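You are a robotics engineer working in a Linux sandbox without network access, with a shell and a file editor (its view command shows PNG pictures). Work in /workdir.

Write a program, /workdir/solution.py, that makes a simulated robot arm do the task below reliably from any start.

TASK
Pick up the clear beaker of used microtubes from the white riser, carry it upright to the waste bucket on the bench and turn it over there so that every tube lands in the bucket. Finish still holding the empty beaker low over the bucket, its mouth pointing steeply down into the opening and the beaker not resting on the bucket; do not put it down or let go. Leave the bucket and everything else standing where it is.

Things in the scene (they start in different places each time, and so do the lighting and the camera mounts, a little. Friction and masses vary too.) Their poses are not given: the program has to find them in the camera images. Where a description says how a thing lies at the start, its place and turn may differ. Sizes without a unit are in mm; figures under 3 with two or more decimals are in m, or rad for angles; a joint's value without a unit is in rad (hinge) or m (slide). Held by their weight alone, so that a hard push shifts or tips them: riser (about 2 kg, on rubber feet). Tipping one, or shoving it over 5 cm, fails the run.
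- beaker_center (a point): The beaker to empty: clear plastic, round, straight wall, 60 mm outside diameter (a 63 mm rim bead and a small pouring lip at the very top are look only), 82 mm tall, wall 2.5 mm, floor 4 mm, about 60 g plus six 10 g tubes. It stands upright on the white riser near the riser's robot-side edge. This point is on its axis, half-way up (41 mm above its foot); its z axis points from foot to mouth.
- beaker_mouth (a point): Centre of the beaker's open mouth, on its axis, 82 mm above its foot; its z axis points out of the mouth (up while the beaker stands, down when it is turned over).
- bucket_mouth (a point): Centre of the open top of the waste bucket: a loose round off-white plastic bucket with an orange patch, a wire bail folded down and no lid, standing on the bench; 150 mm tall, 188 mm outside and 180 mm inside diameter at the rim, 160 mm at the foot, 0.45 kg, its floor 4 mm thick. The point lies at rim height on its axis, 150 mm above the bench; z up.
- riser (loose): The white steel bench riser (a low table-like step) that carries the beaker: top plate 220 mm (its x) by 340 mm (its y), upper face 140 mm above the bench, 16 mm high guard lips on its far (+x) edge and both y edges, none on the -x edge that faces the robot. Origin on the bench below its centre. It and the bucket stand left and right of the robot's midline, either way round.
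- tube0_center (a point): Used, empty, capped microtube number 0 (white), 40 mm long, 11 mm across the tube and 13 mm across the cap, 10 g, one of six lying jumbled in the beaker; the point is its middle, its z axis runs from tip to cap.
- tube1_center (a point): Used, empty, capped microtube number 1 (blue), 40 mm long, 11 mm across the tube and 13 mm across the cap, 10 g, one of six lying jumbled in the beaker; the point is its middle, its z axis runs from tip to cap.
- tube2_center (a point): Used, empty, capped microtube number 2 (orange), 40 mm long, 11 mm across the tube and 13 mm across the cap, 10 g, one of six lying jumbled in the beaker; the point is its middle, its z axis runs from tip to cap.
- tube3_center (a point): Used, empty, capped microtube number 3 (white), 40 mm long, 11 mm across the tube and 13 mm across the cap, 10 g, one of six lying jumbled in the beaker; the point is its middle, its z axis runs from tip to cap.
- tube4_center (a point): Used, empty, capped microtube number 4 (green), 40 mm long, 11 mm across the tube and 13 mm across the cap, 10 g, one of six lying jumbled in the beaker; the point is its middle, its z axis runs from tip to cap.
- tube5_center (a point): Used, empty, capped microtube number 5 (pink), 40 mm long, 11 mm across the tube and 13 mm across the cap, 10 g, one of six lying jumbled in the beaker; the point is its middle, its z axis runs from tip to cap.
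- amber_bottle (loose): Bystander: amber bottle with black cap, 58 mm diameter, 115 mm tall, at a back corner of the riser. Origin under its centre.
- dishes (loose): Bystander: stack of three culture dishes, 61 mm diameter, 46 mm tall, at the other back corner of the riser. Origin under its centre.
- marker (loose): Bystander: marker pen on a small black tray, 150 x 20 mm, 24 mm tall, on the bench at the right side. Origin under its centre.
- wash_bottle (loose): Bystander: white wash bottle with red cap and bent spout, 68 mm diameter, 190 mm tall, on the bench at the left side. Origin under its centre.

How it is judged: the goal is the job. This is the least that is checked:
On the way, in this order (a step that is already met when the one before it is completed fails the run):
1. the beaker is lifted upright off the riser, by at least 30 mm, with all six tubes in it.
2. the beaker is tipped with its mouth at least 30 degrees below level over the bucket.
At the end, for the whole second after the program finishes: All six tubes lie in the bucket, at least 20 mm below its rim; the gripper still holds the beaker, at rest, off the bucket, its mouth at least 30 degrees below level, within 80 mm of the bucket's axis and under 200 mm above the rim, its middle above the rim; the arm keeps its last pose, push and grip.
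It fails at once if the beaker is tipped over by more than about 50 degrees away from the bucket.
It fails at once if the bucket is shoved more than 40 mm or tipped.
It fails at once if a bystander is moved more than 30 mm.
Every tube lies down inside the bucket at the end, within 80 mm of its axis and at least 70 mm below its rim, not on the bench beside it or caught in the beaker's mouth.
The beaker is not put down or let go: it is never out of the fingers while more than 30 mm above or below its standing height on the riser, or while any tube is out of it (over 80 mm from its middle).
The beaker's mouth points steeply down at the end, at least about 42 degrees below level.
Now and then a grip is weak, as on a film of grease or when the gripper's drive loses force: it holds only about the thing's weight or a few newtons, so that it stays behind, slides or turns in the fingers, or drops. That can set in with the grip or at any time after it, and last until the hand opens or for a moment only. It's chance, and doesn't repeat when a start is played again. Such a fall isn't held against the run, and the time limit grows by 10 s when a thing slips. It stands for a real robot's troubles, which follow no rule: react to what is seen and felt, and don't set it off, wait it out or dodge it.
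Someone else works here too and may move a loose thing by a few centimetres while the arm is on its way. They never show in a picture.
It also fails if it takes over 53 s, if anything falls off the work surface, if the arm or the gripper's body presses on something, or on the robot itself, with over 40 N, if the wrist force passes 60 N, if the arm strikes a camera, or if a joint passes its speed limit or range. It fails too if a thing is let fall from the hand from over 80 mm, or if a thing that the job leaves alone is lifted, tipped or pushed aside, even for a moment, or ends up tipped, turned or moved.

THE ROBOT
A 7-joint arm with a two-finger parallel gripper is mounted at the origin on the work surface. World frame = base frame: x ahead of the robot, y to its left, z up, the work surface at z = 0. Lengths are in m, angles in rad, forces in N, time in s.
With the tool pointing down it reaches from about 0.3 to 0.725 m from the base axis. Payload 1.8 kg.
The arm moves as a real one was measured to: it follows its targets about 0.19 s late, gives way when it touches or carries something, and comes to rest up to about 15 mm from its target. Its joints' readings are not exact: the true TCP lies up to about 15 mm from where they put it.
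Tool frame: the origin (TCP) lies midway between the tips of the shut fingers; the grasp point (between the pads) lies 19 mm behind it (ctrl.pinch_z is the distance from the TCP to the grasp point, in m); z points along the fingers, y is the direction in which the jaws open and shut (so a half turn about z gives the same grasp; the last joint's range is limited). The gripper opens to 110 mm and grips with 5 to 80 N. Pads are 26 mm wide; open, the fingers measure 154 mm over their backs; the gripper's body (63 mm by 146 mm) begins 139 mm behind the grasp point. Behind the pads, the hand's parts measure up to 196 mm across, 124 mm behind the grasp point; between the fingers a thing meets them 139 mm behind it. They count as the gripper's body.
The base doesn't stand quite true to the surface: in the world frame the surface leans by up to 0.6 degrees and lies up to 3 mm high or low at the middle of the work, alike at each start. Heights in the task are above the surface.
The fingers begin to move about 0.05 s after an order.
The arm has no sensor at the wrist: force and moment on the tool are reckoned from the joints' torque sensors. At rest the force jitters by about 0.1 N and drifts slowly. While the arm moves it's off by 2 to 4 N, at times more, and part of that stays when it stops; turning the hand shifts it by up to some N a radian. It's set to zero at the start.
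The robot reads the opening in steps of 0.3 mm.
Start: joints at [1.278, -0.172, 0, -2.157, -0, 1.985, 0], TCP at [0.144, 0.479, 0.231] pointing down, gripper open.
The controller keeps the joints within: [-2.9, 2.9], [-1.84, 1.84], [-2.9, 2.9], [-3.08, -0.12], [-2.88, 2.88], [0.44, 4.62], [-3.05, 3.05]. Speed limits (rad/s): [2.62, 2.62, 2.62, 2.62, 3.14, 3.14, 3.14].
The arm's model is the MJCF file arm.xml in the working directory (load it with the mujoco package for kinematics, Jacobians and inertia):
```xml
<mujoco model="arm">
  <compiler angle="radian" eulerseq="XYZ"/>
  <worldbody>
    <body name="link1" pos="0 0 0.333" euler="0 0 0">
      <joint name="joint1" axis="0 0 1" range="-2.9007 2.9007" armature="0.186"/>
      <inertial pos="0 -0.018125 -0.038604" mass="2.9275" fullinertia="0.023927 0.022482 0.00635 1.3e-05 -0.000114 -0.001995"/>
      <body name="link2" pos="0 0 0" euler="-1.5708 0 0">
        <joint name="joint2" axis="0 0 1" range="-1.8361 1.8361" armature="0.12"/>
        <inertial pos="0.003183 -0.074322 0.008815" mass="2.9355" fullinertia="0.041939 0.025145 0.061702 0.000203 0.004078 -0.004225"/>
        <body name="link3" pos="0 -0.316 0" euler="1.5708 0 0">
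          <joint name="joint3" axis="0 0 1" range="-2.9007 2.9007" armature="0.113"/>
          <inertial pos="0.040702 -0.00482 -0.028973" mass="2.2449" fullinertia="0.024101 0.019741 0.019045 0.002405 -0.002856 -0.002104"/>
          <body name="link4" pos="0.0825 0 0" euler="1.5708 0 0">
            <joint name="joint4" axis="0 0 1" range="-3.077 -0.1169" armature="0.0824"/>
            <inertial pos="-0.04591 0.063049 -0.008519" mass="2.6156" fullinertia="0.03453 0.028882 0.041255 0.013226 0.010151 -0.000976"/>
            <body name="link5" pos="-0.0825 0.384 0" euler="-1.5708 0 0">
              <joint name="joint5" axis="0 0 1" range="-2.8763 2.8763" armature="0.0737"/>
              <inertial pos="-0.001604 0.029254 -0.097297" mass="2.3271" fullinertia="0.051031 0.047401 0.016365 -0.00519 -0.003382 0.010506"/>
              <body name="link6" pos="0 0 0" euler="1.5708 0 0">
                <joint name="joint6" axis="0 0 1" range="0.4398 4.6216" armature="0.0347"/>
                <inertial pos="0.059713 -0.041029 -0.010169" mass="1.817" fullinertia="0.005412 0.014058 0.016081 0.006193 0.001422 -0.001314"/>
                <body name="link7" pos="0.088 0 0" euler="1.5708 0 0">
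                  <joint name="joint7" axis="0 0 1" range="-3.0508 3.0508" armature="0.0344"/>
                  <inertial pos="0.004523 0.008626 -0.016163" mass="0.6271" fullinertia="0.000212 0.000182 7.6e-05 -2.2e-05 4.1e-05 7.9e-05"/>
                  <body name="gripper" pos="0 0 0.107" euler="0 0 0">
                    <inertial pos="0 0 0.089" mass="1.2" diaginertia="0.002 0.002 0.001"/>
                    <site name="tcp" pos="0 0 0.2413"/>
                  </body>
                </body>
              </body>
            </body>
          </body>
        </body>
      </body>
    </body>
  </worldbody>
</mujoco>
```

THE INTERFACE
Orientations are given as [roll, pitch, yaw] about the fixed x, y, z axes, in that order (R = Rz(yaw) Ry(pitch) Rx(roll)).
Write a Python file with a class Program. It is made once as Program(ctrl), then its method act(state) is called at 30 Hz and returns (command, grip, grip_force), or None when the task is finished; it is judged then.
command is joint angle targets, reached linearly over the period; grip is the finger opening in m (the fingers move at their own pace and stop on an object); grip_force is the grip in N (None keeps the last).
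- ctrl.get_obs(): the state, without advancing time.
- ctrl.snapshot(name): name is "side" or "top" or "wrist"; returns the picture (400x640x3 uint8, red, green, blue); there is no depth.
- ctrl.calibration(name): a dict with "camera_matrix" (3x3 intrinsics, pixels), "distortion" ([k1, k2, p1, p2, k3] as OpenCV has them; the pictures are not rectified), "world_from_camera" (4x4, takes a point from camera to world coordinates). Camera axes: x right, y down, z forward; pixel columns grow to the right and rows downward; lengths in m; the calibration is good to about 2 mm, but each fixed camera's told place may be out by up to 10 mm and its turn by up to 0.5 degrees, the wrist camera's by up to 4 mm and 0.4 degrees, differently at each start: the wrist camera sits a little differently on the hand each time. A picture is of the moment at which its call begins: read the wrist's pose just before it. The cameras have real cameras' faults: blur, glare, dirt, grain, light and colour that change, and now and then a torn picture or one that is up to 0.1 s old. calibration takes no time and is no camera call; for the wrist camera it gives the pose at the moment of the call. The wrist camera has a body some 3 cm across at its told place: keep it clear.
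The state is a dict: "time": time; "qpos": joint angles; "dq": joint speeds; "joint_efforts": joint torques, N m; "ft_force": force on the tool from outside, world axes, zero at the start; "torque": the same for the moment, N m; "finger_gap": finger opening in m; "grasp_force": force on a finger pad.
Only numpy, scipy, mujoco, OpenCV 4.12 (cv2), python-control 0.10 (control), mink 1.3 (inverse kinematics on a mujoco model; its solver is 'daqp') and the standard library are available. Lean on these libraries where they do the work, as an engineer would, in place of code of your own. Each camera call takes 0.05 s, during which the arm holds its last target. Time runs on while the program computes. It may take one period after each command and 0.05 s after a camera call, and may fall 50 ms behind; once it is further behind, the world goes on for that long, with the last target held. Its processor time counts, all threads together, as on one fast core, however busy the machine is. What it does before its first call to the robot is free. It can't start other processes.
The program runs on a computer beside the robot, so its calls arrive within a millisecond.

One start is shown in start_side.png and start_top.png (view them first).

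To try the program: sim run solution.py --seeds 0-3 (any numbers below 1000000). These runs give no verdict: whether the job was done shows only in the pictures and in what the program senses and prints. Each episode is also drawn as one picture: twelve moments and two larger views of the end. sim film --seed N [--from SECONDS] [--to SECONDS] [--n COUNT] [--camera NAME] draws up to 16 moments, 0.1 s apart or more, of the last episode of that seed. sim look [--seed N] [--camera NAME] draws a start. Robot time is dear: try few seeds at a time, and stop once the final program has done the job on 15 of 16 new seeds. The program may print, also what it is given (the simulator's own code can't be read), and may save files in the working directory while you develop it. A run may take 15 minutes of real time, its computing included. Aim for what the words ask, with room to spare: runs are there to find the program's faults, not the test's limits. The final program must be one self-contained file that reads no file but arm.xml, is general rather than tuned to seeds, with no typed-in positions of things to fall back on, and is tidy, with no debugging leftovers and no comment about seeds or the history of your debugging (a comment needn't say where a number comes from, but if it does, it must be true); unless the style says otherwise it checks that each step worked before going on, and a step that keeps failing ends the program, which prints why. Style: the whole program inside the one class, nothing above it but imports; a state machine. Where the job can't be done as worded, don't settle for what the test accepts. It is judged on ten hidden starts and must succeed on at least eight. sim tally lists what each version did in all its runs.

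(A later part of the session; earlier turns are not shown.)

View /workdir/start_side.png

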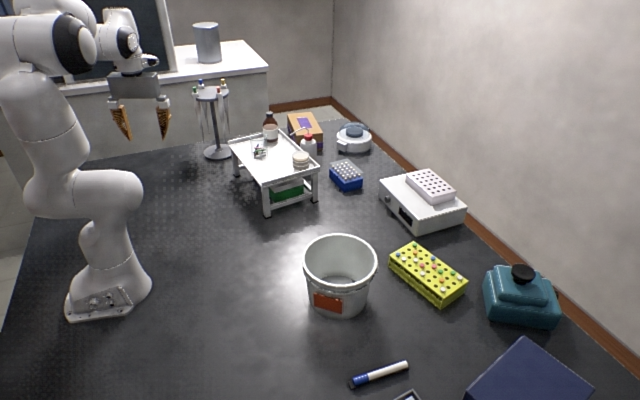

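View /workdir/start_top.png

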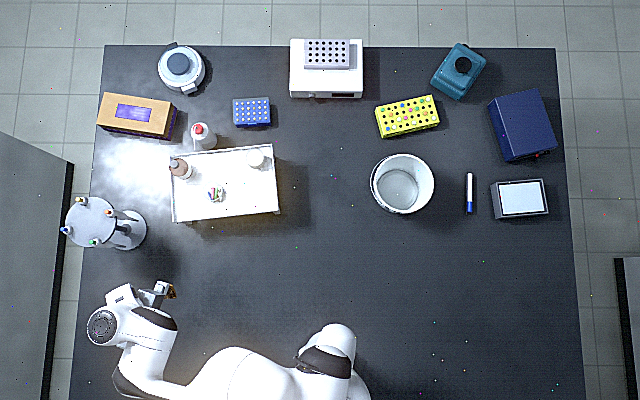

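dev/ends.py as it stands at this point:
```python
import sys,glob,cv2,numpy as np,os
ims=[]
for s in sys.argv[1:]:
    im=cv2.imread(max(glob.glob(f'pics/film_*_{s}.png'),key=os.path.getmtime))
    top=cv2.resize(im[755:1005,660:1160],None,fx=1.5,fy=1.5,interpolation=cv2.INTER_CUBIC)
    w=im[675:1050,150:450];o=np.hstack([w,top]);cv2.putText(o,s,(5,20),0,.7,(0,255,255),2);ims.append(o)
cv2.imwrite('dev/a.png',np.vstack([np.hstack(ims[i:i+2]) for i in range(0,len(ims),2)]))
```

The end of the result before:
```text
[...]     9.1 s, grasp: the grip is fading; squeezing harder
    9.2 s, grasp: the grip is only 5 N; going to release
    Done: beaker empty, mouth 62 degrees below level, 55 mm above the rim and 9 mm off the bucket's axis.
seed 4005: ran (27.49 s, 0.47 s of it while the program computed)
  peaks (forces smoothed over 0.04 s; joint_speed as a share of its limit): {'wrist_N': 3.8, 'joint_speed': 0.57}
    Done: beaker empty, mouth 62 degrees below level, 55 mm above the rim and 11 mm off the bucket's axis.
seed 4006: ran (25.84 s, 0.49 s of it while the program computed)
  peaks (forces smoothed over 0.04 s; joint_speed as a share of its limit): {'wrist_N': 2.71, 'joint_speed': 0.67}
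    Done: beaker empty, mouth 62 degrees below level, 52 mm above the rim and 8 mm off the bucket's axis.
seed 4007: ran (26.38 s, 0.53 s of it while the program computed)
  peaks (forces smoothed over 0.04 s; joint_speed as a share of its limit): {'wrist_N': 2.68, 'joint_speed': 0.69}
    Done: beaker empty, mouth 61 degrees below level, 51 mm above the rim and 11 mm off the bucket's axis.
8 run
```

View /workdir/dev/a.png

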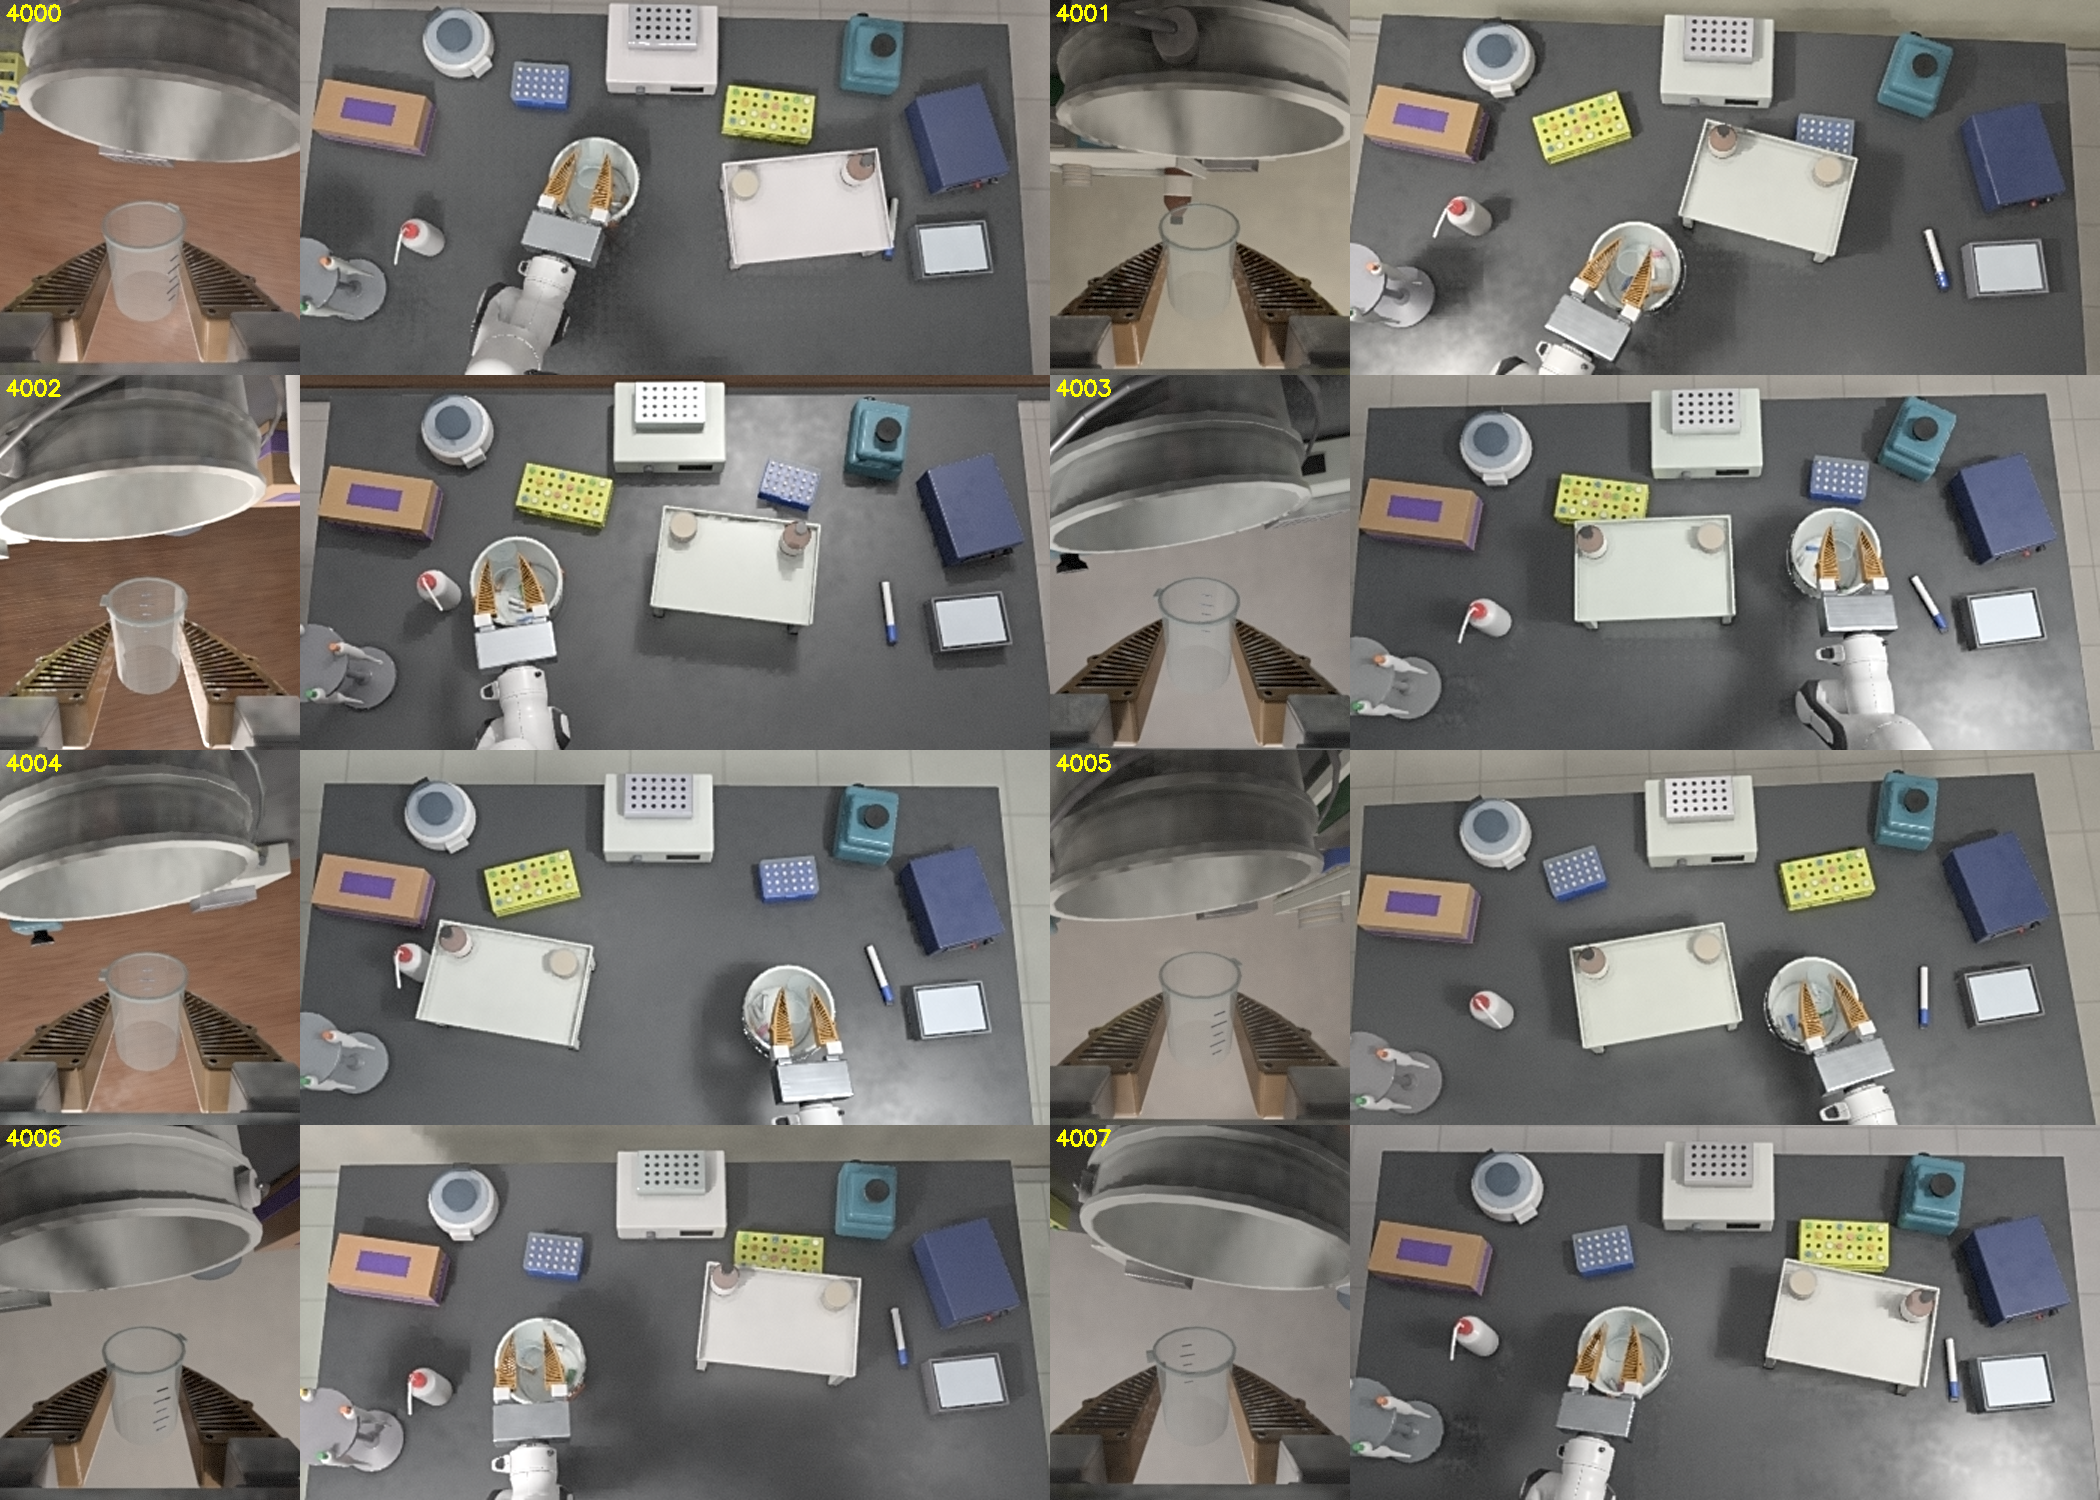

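```bash
cd /workdir; sim run solution.py --seeds 4008-4015 | grep -v -e drawn -e printed; python dev/ends.py $(seq 4008 4015); md5sum solution.py; sim tally | tail -25; grep -n -i -e dbg -e seed -e pickle solution.py; python - <<'E'
import cv2,glob,numpy as np
o=[]
for s in range(4000,4016):
    im=cv2.imread(glob.glob(f'pics/film_*_{s}.png')[0]);o.append(np.hstack([im[40:215,100:280],im[490:665,1000:1180]]))
cv2.imwrite('dev/b.png',cv2.resize(np.vstack([np.hstack(o[i:i+4]) for i in range(0,16,4)]),None,fx=1.4,fy=1.4,interpolation=cv2.INTER_CUBIC))
E
```

View /workdir/dev/a.png

View /workdir/dev/b.png

```text
seed 4008: ran (34.18 s, 0.62 s of it while the program computed)
  peaks (forces smoothed over 0.04 s; joint_speed as a share of its limit): {'wrist_N': 2.6, 'joint_speed': 0.69}
    9.0 s, grasp: the grip is fading; squeezing harder
    9.2 s, grasp: the grip is only 2 N; going to release
    Done: beaker empty, mouth 61 degrees below level, 54 mm above the rim and 9 mm off the bucket's axis.
seed 4009: ran (26.62 s, 0.47 s of it while the program computed)
  peaks (forces smoothed over 0.04 s; joint_speed as a share of its limit): {'wrist_N': 2.84, 'joint_speed': 0.68}
    Done: beaker empty, mouth 63 degrees below level, 55 mm above the rim and 6 mm off the bucket's axis.
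seed 4010: ran (28.96 s, 0.53 s of it while the program computed)
  peaks (forces smoothed over 0.04 s; joint_speed as a share of its limit): {'wrist_N': 2.75, 'joint_speed': 0.68}
    Done: beaker empty, mouth 62 degrees below level, 51 mm above the rim and 8 mm off the bucket's axis.
seed 4011: ran (27.49 s, 0.51 s of it while the program computed)
  peaks (forces smoothed over 0.04 s; joint_speed as a share of its limit): {'wrist_N': 3.56, 'joint_speed': 0.57}
    Done: beaker empty, mouth 63 degrees below level, 54 mm above the rim and 6 mm off the bucket's axis.
seed 4012: stopped at 53.00 s: out of time (53.0 s, 1.02 s of it while the program computed)
  peaks (forces smoothed over 0.04 s; joint_speed as a share of its limit): {'wrist_N': 3.61, 'joint_speed': 0.61}
    12.0 s, lift: the beaker slid 17 mm and turned 30 degrees in the fingers; going to set_down
    24.9 s, lift: the beaker slid 11 mm and turned 0 degrees in the fingers; going to set_down
    39.9 s, lift: the beaker slid 16 mm and turned 42 degrees in the fingers; no time to grip anew, going on
    45.0 s, carry: the beaker slid 16 mm and turned 42 degrees in the fingers; no time to grip anew, going on
    48.0 s, aim: the beaker slid 16 mm and turned 42 degrees in the fingers; no time to grip anew, going on
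seed 4013: ran (26.09 s, 0.54 s of it while the program computed)
  peaks (forces smoothed over 0.04 s; joint_speed as a share of its limit): {'wrist_N': 2.68, 'joint_speed': 0.69}
    Done: beaker empty, mouth 63 degrees below level, 52 mm above the rim and 9 mm off the bucket's axis.
seed 4014: ran (26.98 s, 0.53 s of it while the program computed)
  peaks (forces smoothed over 0.04 s; joint_speed as a share of its limit): {'wrist_N': 3.51, 'joint_speed': 0.61}
    Done: beaker empty, mouth 62 degrees below level, 55 mm above the rim and 11 mm off the bucket's axis.
seed 4015: ran (26.29 s, 0.51 s of it while the program computed)
  peaks (forces smoothed over 0.04 s; joint_speed as a share of its limit): {'wrist_N': 3.43, 'joint_speed': 0.6}
    Done: beaker empty, mouth 59 degrees below level, 54 mm above the rim and 9 mm off the bucket's axis.
8 run
0386537a3a0c09535178f7ec66c7a39c  solution.py
version 1, dev/probe.py: 4 runs, on seeds 0-3; peak wrist force 0 N, highest fall 0 mm, largest shift of a thing to be left alone 0 mm
version 2, dev/probe.py: 16 runs, on seeds 4-19; peak wrist force 0 N, highest fall 0 mm, largest shift of a thing to be left alone 0 mm
version 3, dev/run1.py: 4 runs, on seeds 0,10-11,18; peak wrist force 2 N, highest fall 190 mm, largest shift of a thing to be left alone 0 mm
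version 4, dev/run.py: 6 runs, on seeds 1-4,13,17; peak wrist force 3 N, highest fall 175 mm, largest shift of a thing to be left alone 0 mm
version 5, dev/run.py: 4 runs, on seeds 1,3-4,17; peak wrist force 9 N, highest fall 190 mm, largest shift of a thing to be left alone 0 mm
version 6, dev/run.py: 4 runs, on seeds 0-1,3,11; peak wrist force 3 N, highest fall 177 mm, largest shift of a thing to be left alone 102 mm
version 7, dev/run.py: 2 runs, on seeds 9,15; peak wrist force 3 N, highest fall 175 mm, largest shift of a thing to be left alone 0 mm
version 8, solution.py: 8 runs, on seeds 1000-1007; peak wrist force 4 N, highest fall 191 mm, largest shift of a thing to be left alone 0 mm
version 9, solution.py: 8 runs, on seeds 2000-2007; peak wrist force 3 N, highest fall 203 mm, largest shift of a thing to be left alone 0 mm
version 10, solution.py: 8 runs, on seeds 3000-3007; peak wrist force 3 N, highest fall 178 mm, largest shift of a thing to be left alone 0 mm
version 11, dev/run.py: 2 runs, on seeds 3005,3007; peak wrist force 3 N, highest fall 164 mm, largest shift of a thing to be left alone 0 mm
version 12, solution.py as it stands: 16 runs, on seeds 4000-4015; peak wrist force 4 N, highest fall 231 mm, largest shift of a thing to be left alone 0 mm
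610:        seeds = points[np.argsort(scores)[-12:]]
611:        points = (seeds[:, None] + self.lattice([step] * 3, step / 3)).reshape(-1, 3)
```

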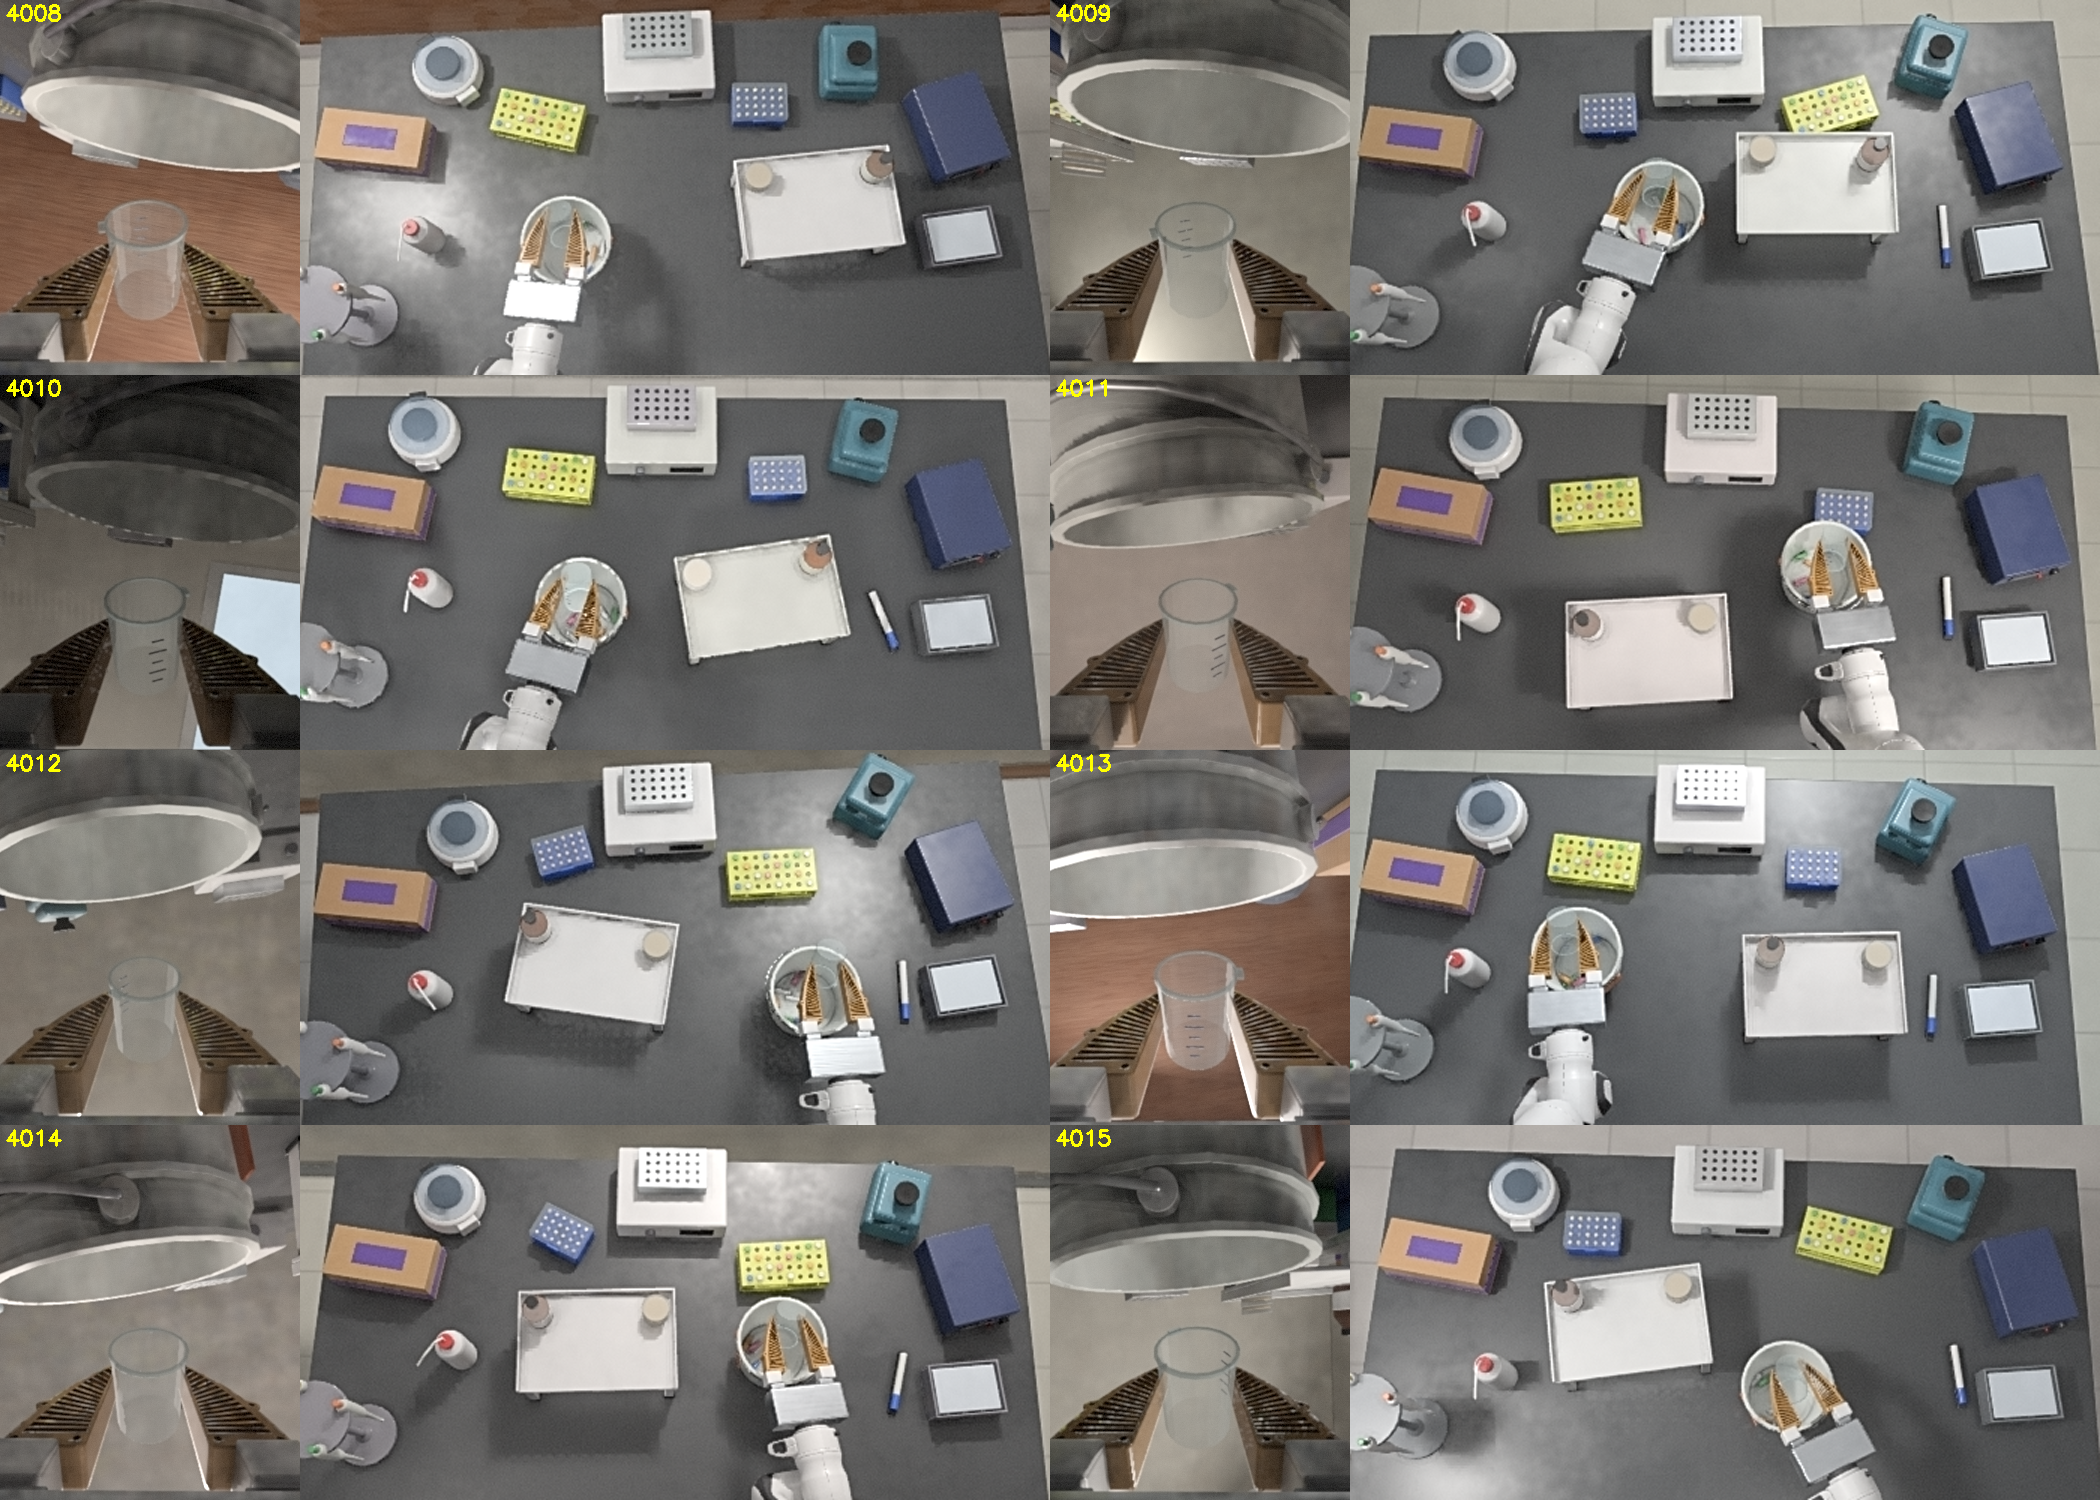

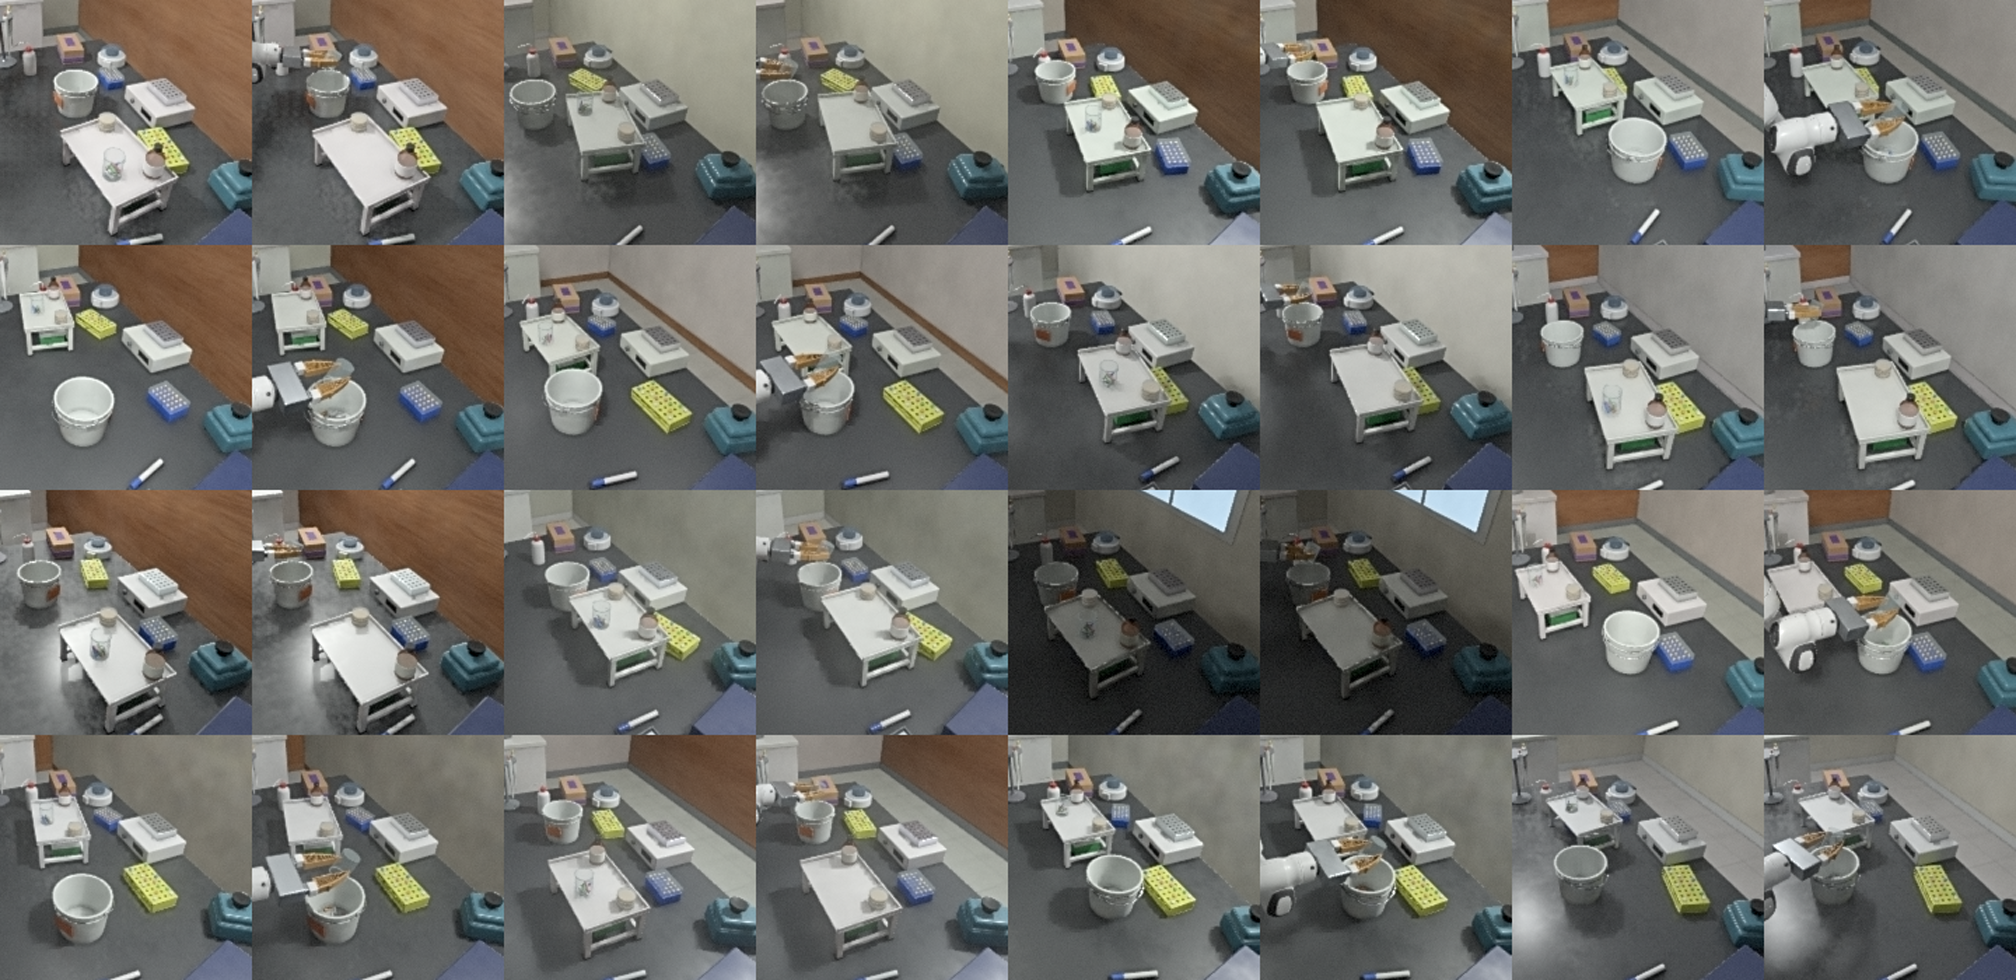

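```bash
cd /workdir; sim film --seed 4012 --from 8.5 --to 41.5 --n 16 --camera wrist; cp pics/$(ls -t pics | head -1) dev/a.png; sim film --seed 4012 --from 9 --to 12 --n 4 --camera wrist;  cp pics/$(ls -t pics | head -1) dev/b.png
```

View /workdir/dev/a.png

View /workdir/dev/b.png

```text
picture: /workdir/pics/part_3_4012.png
picture: /workdir/pics/part_4_4012.png
```

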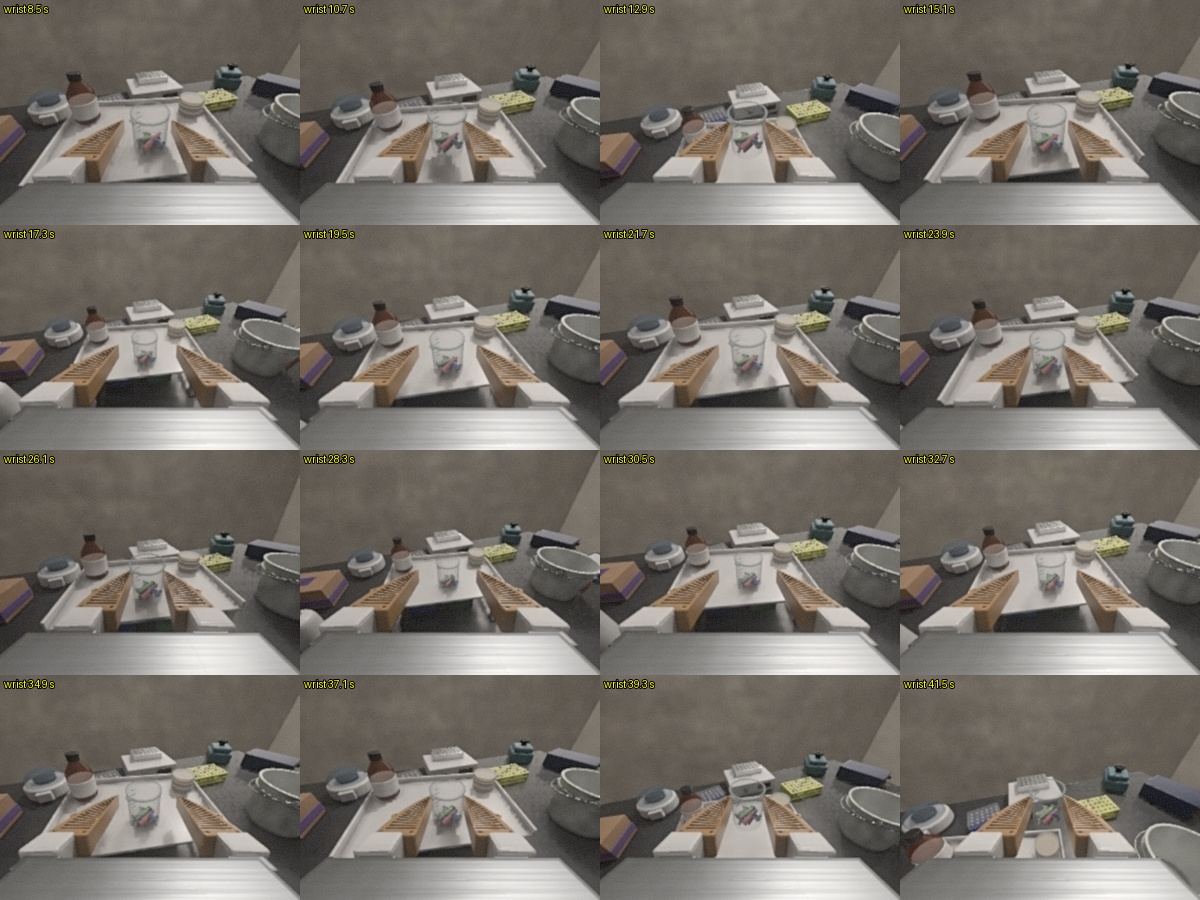

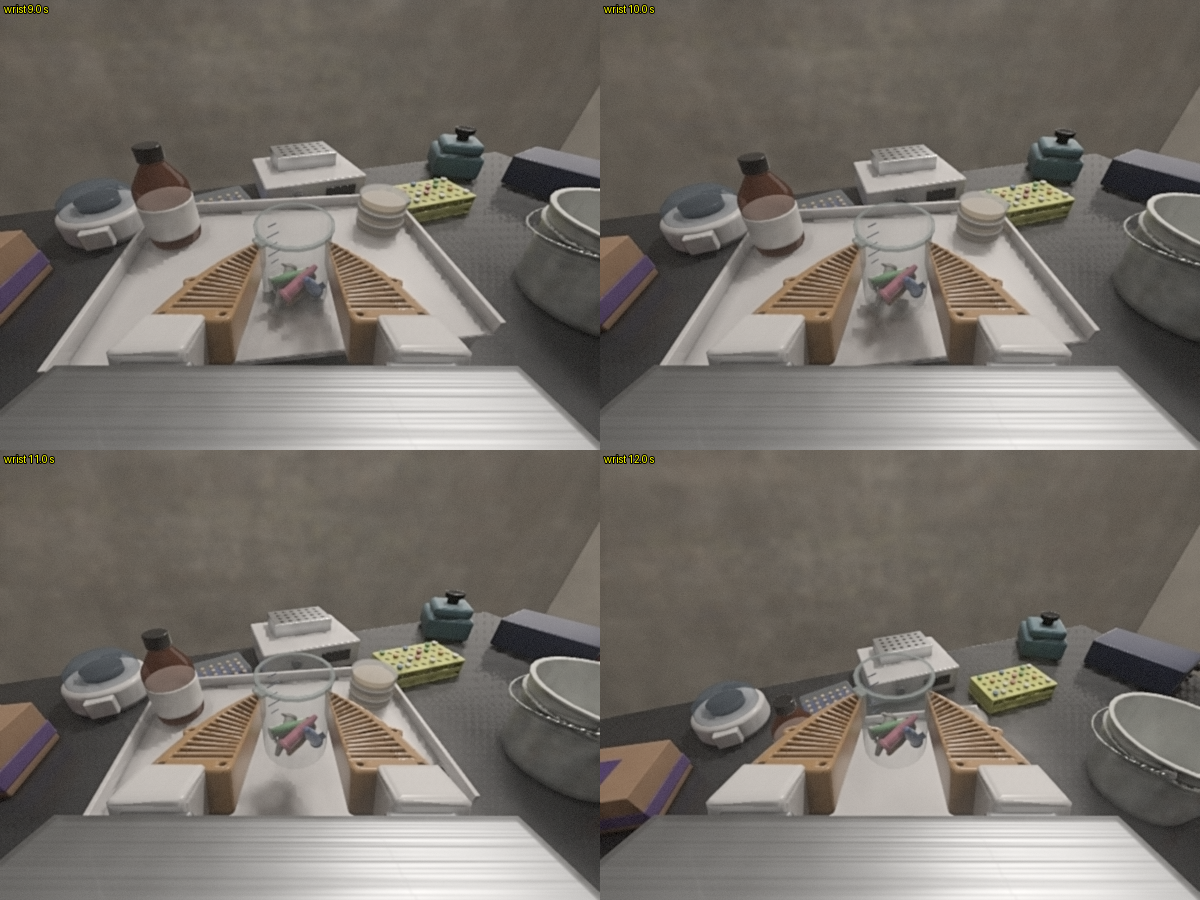

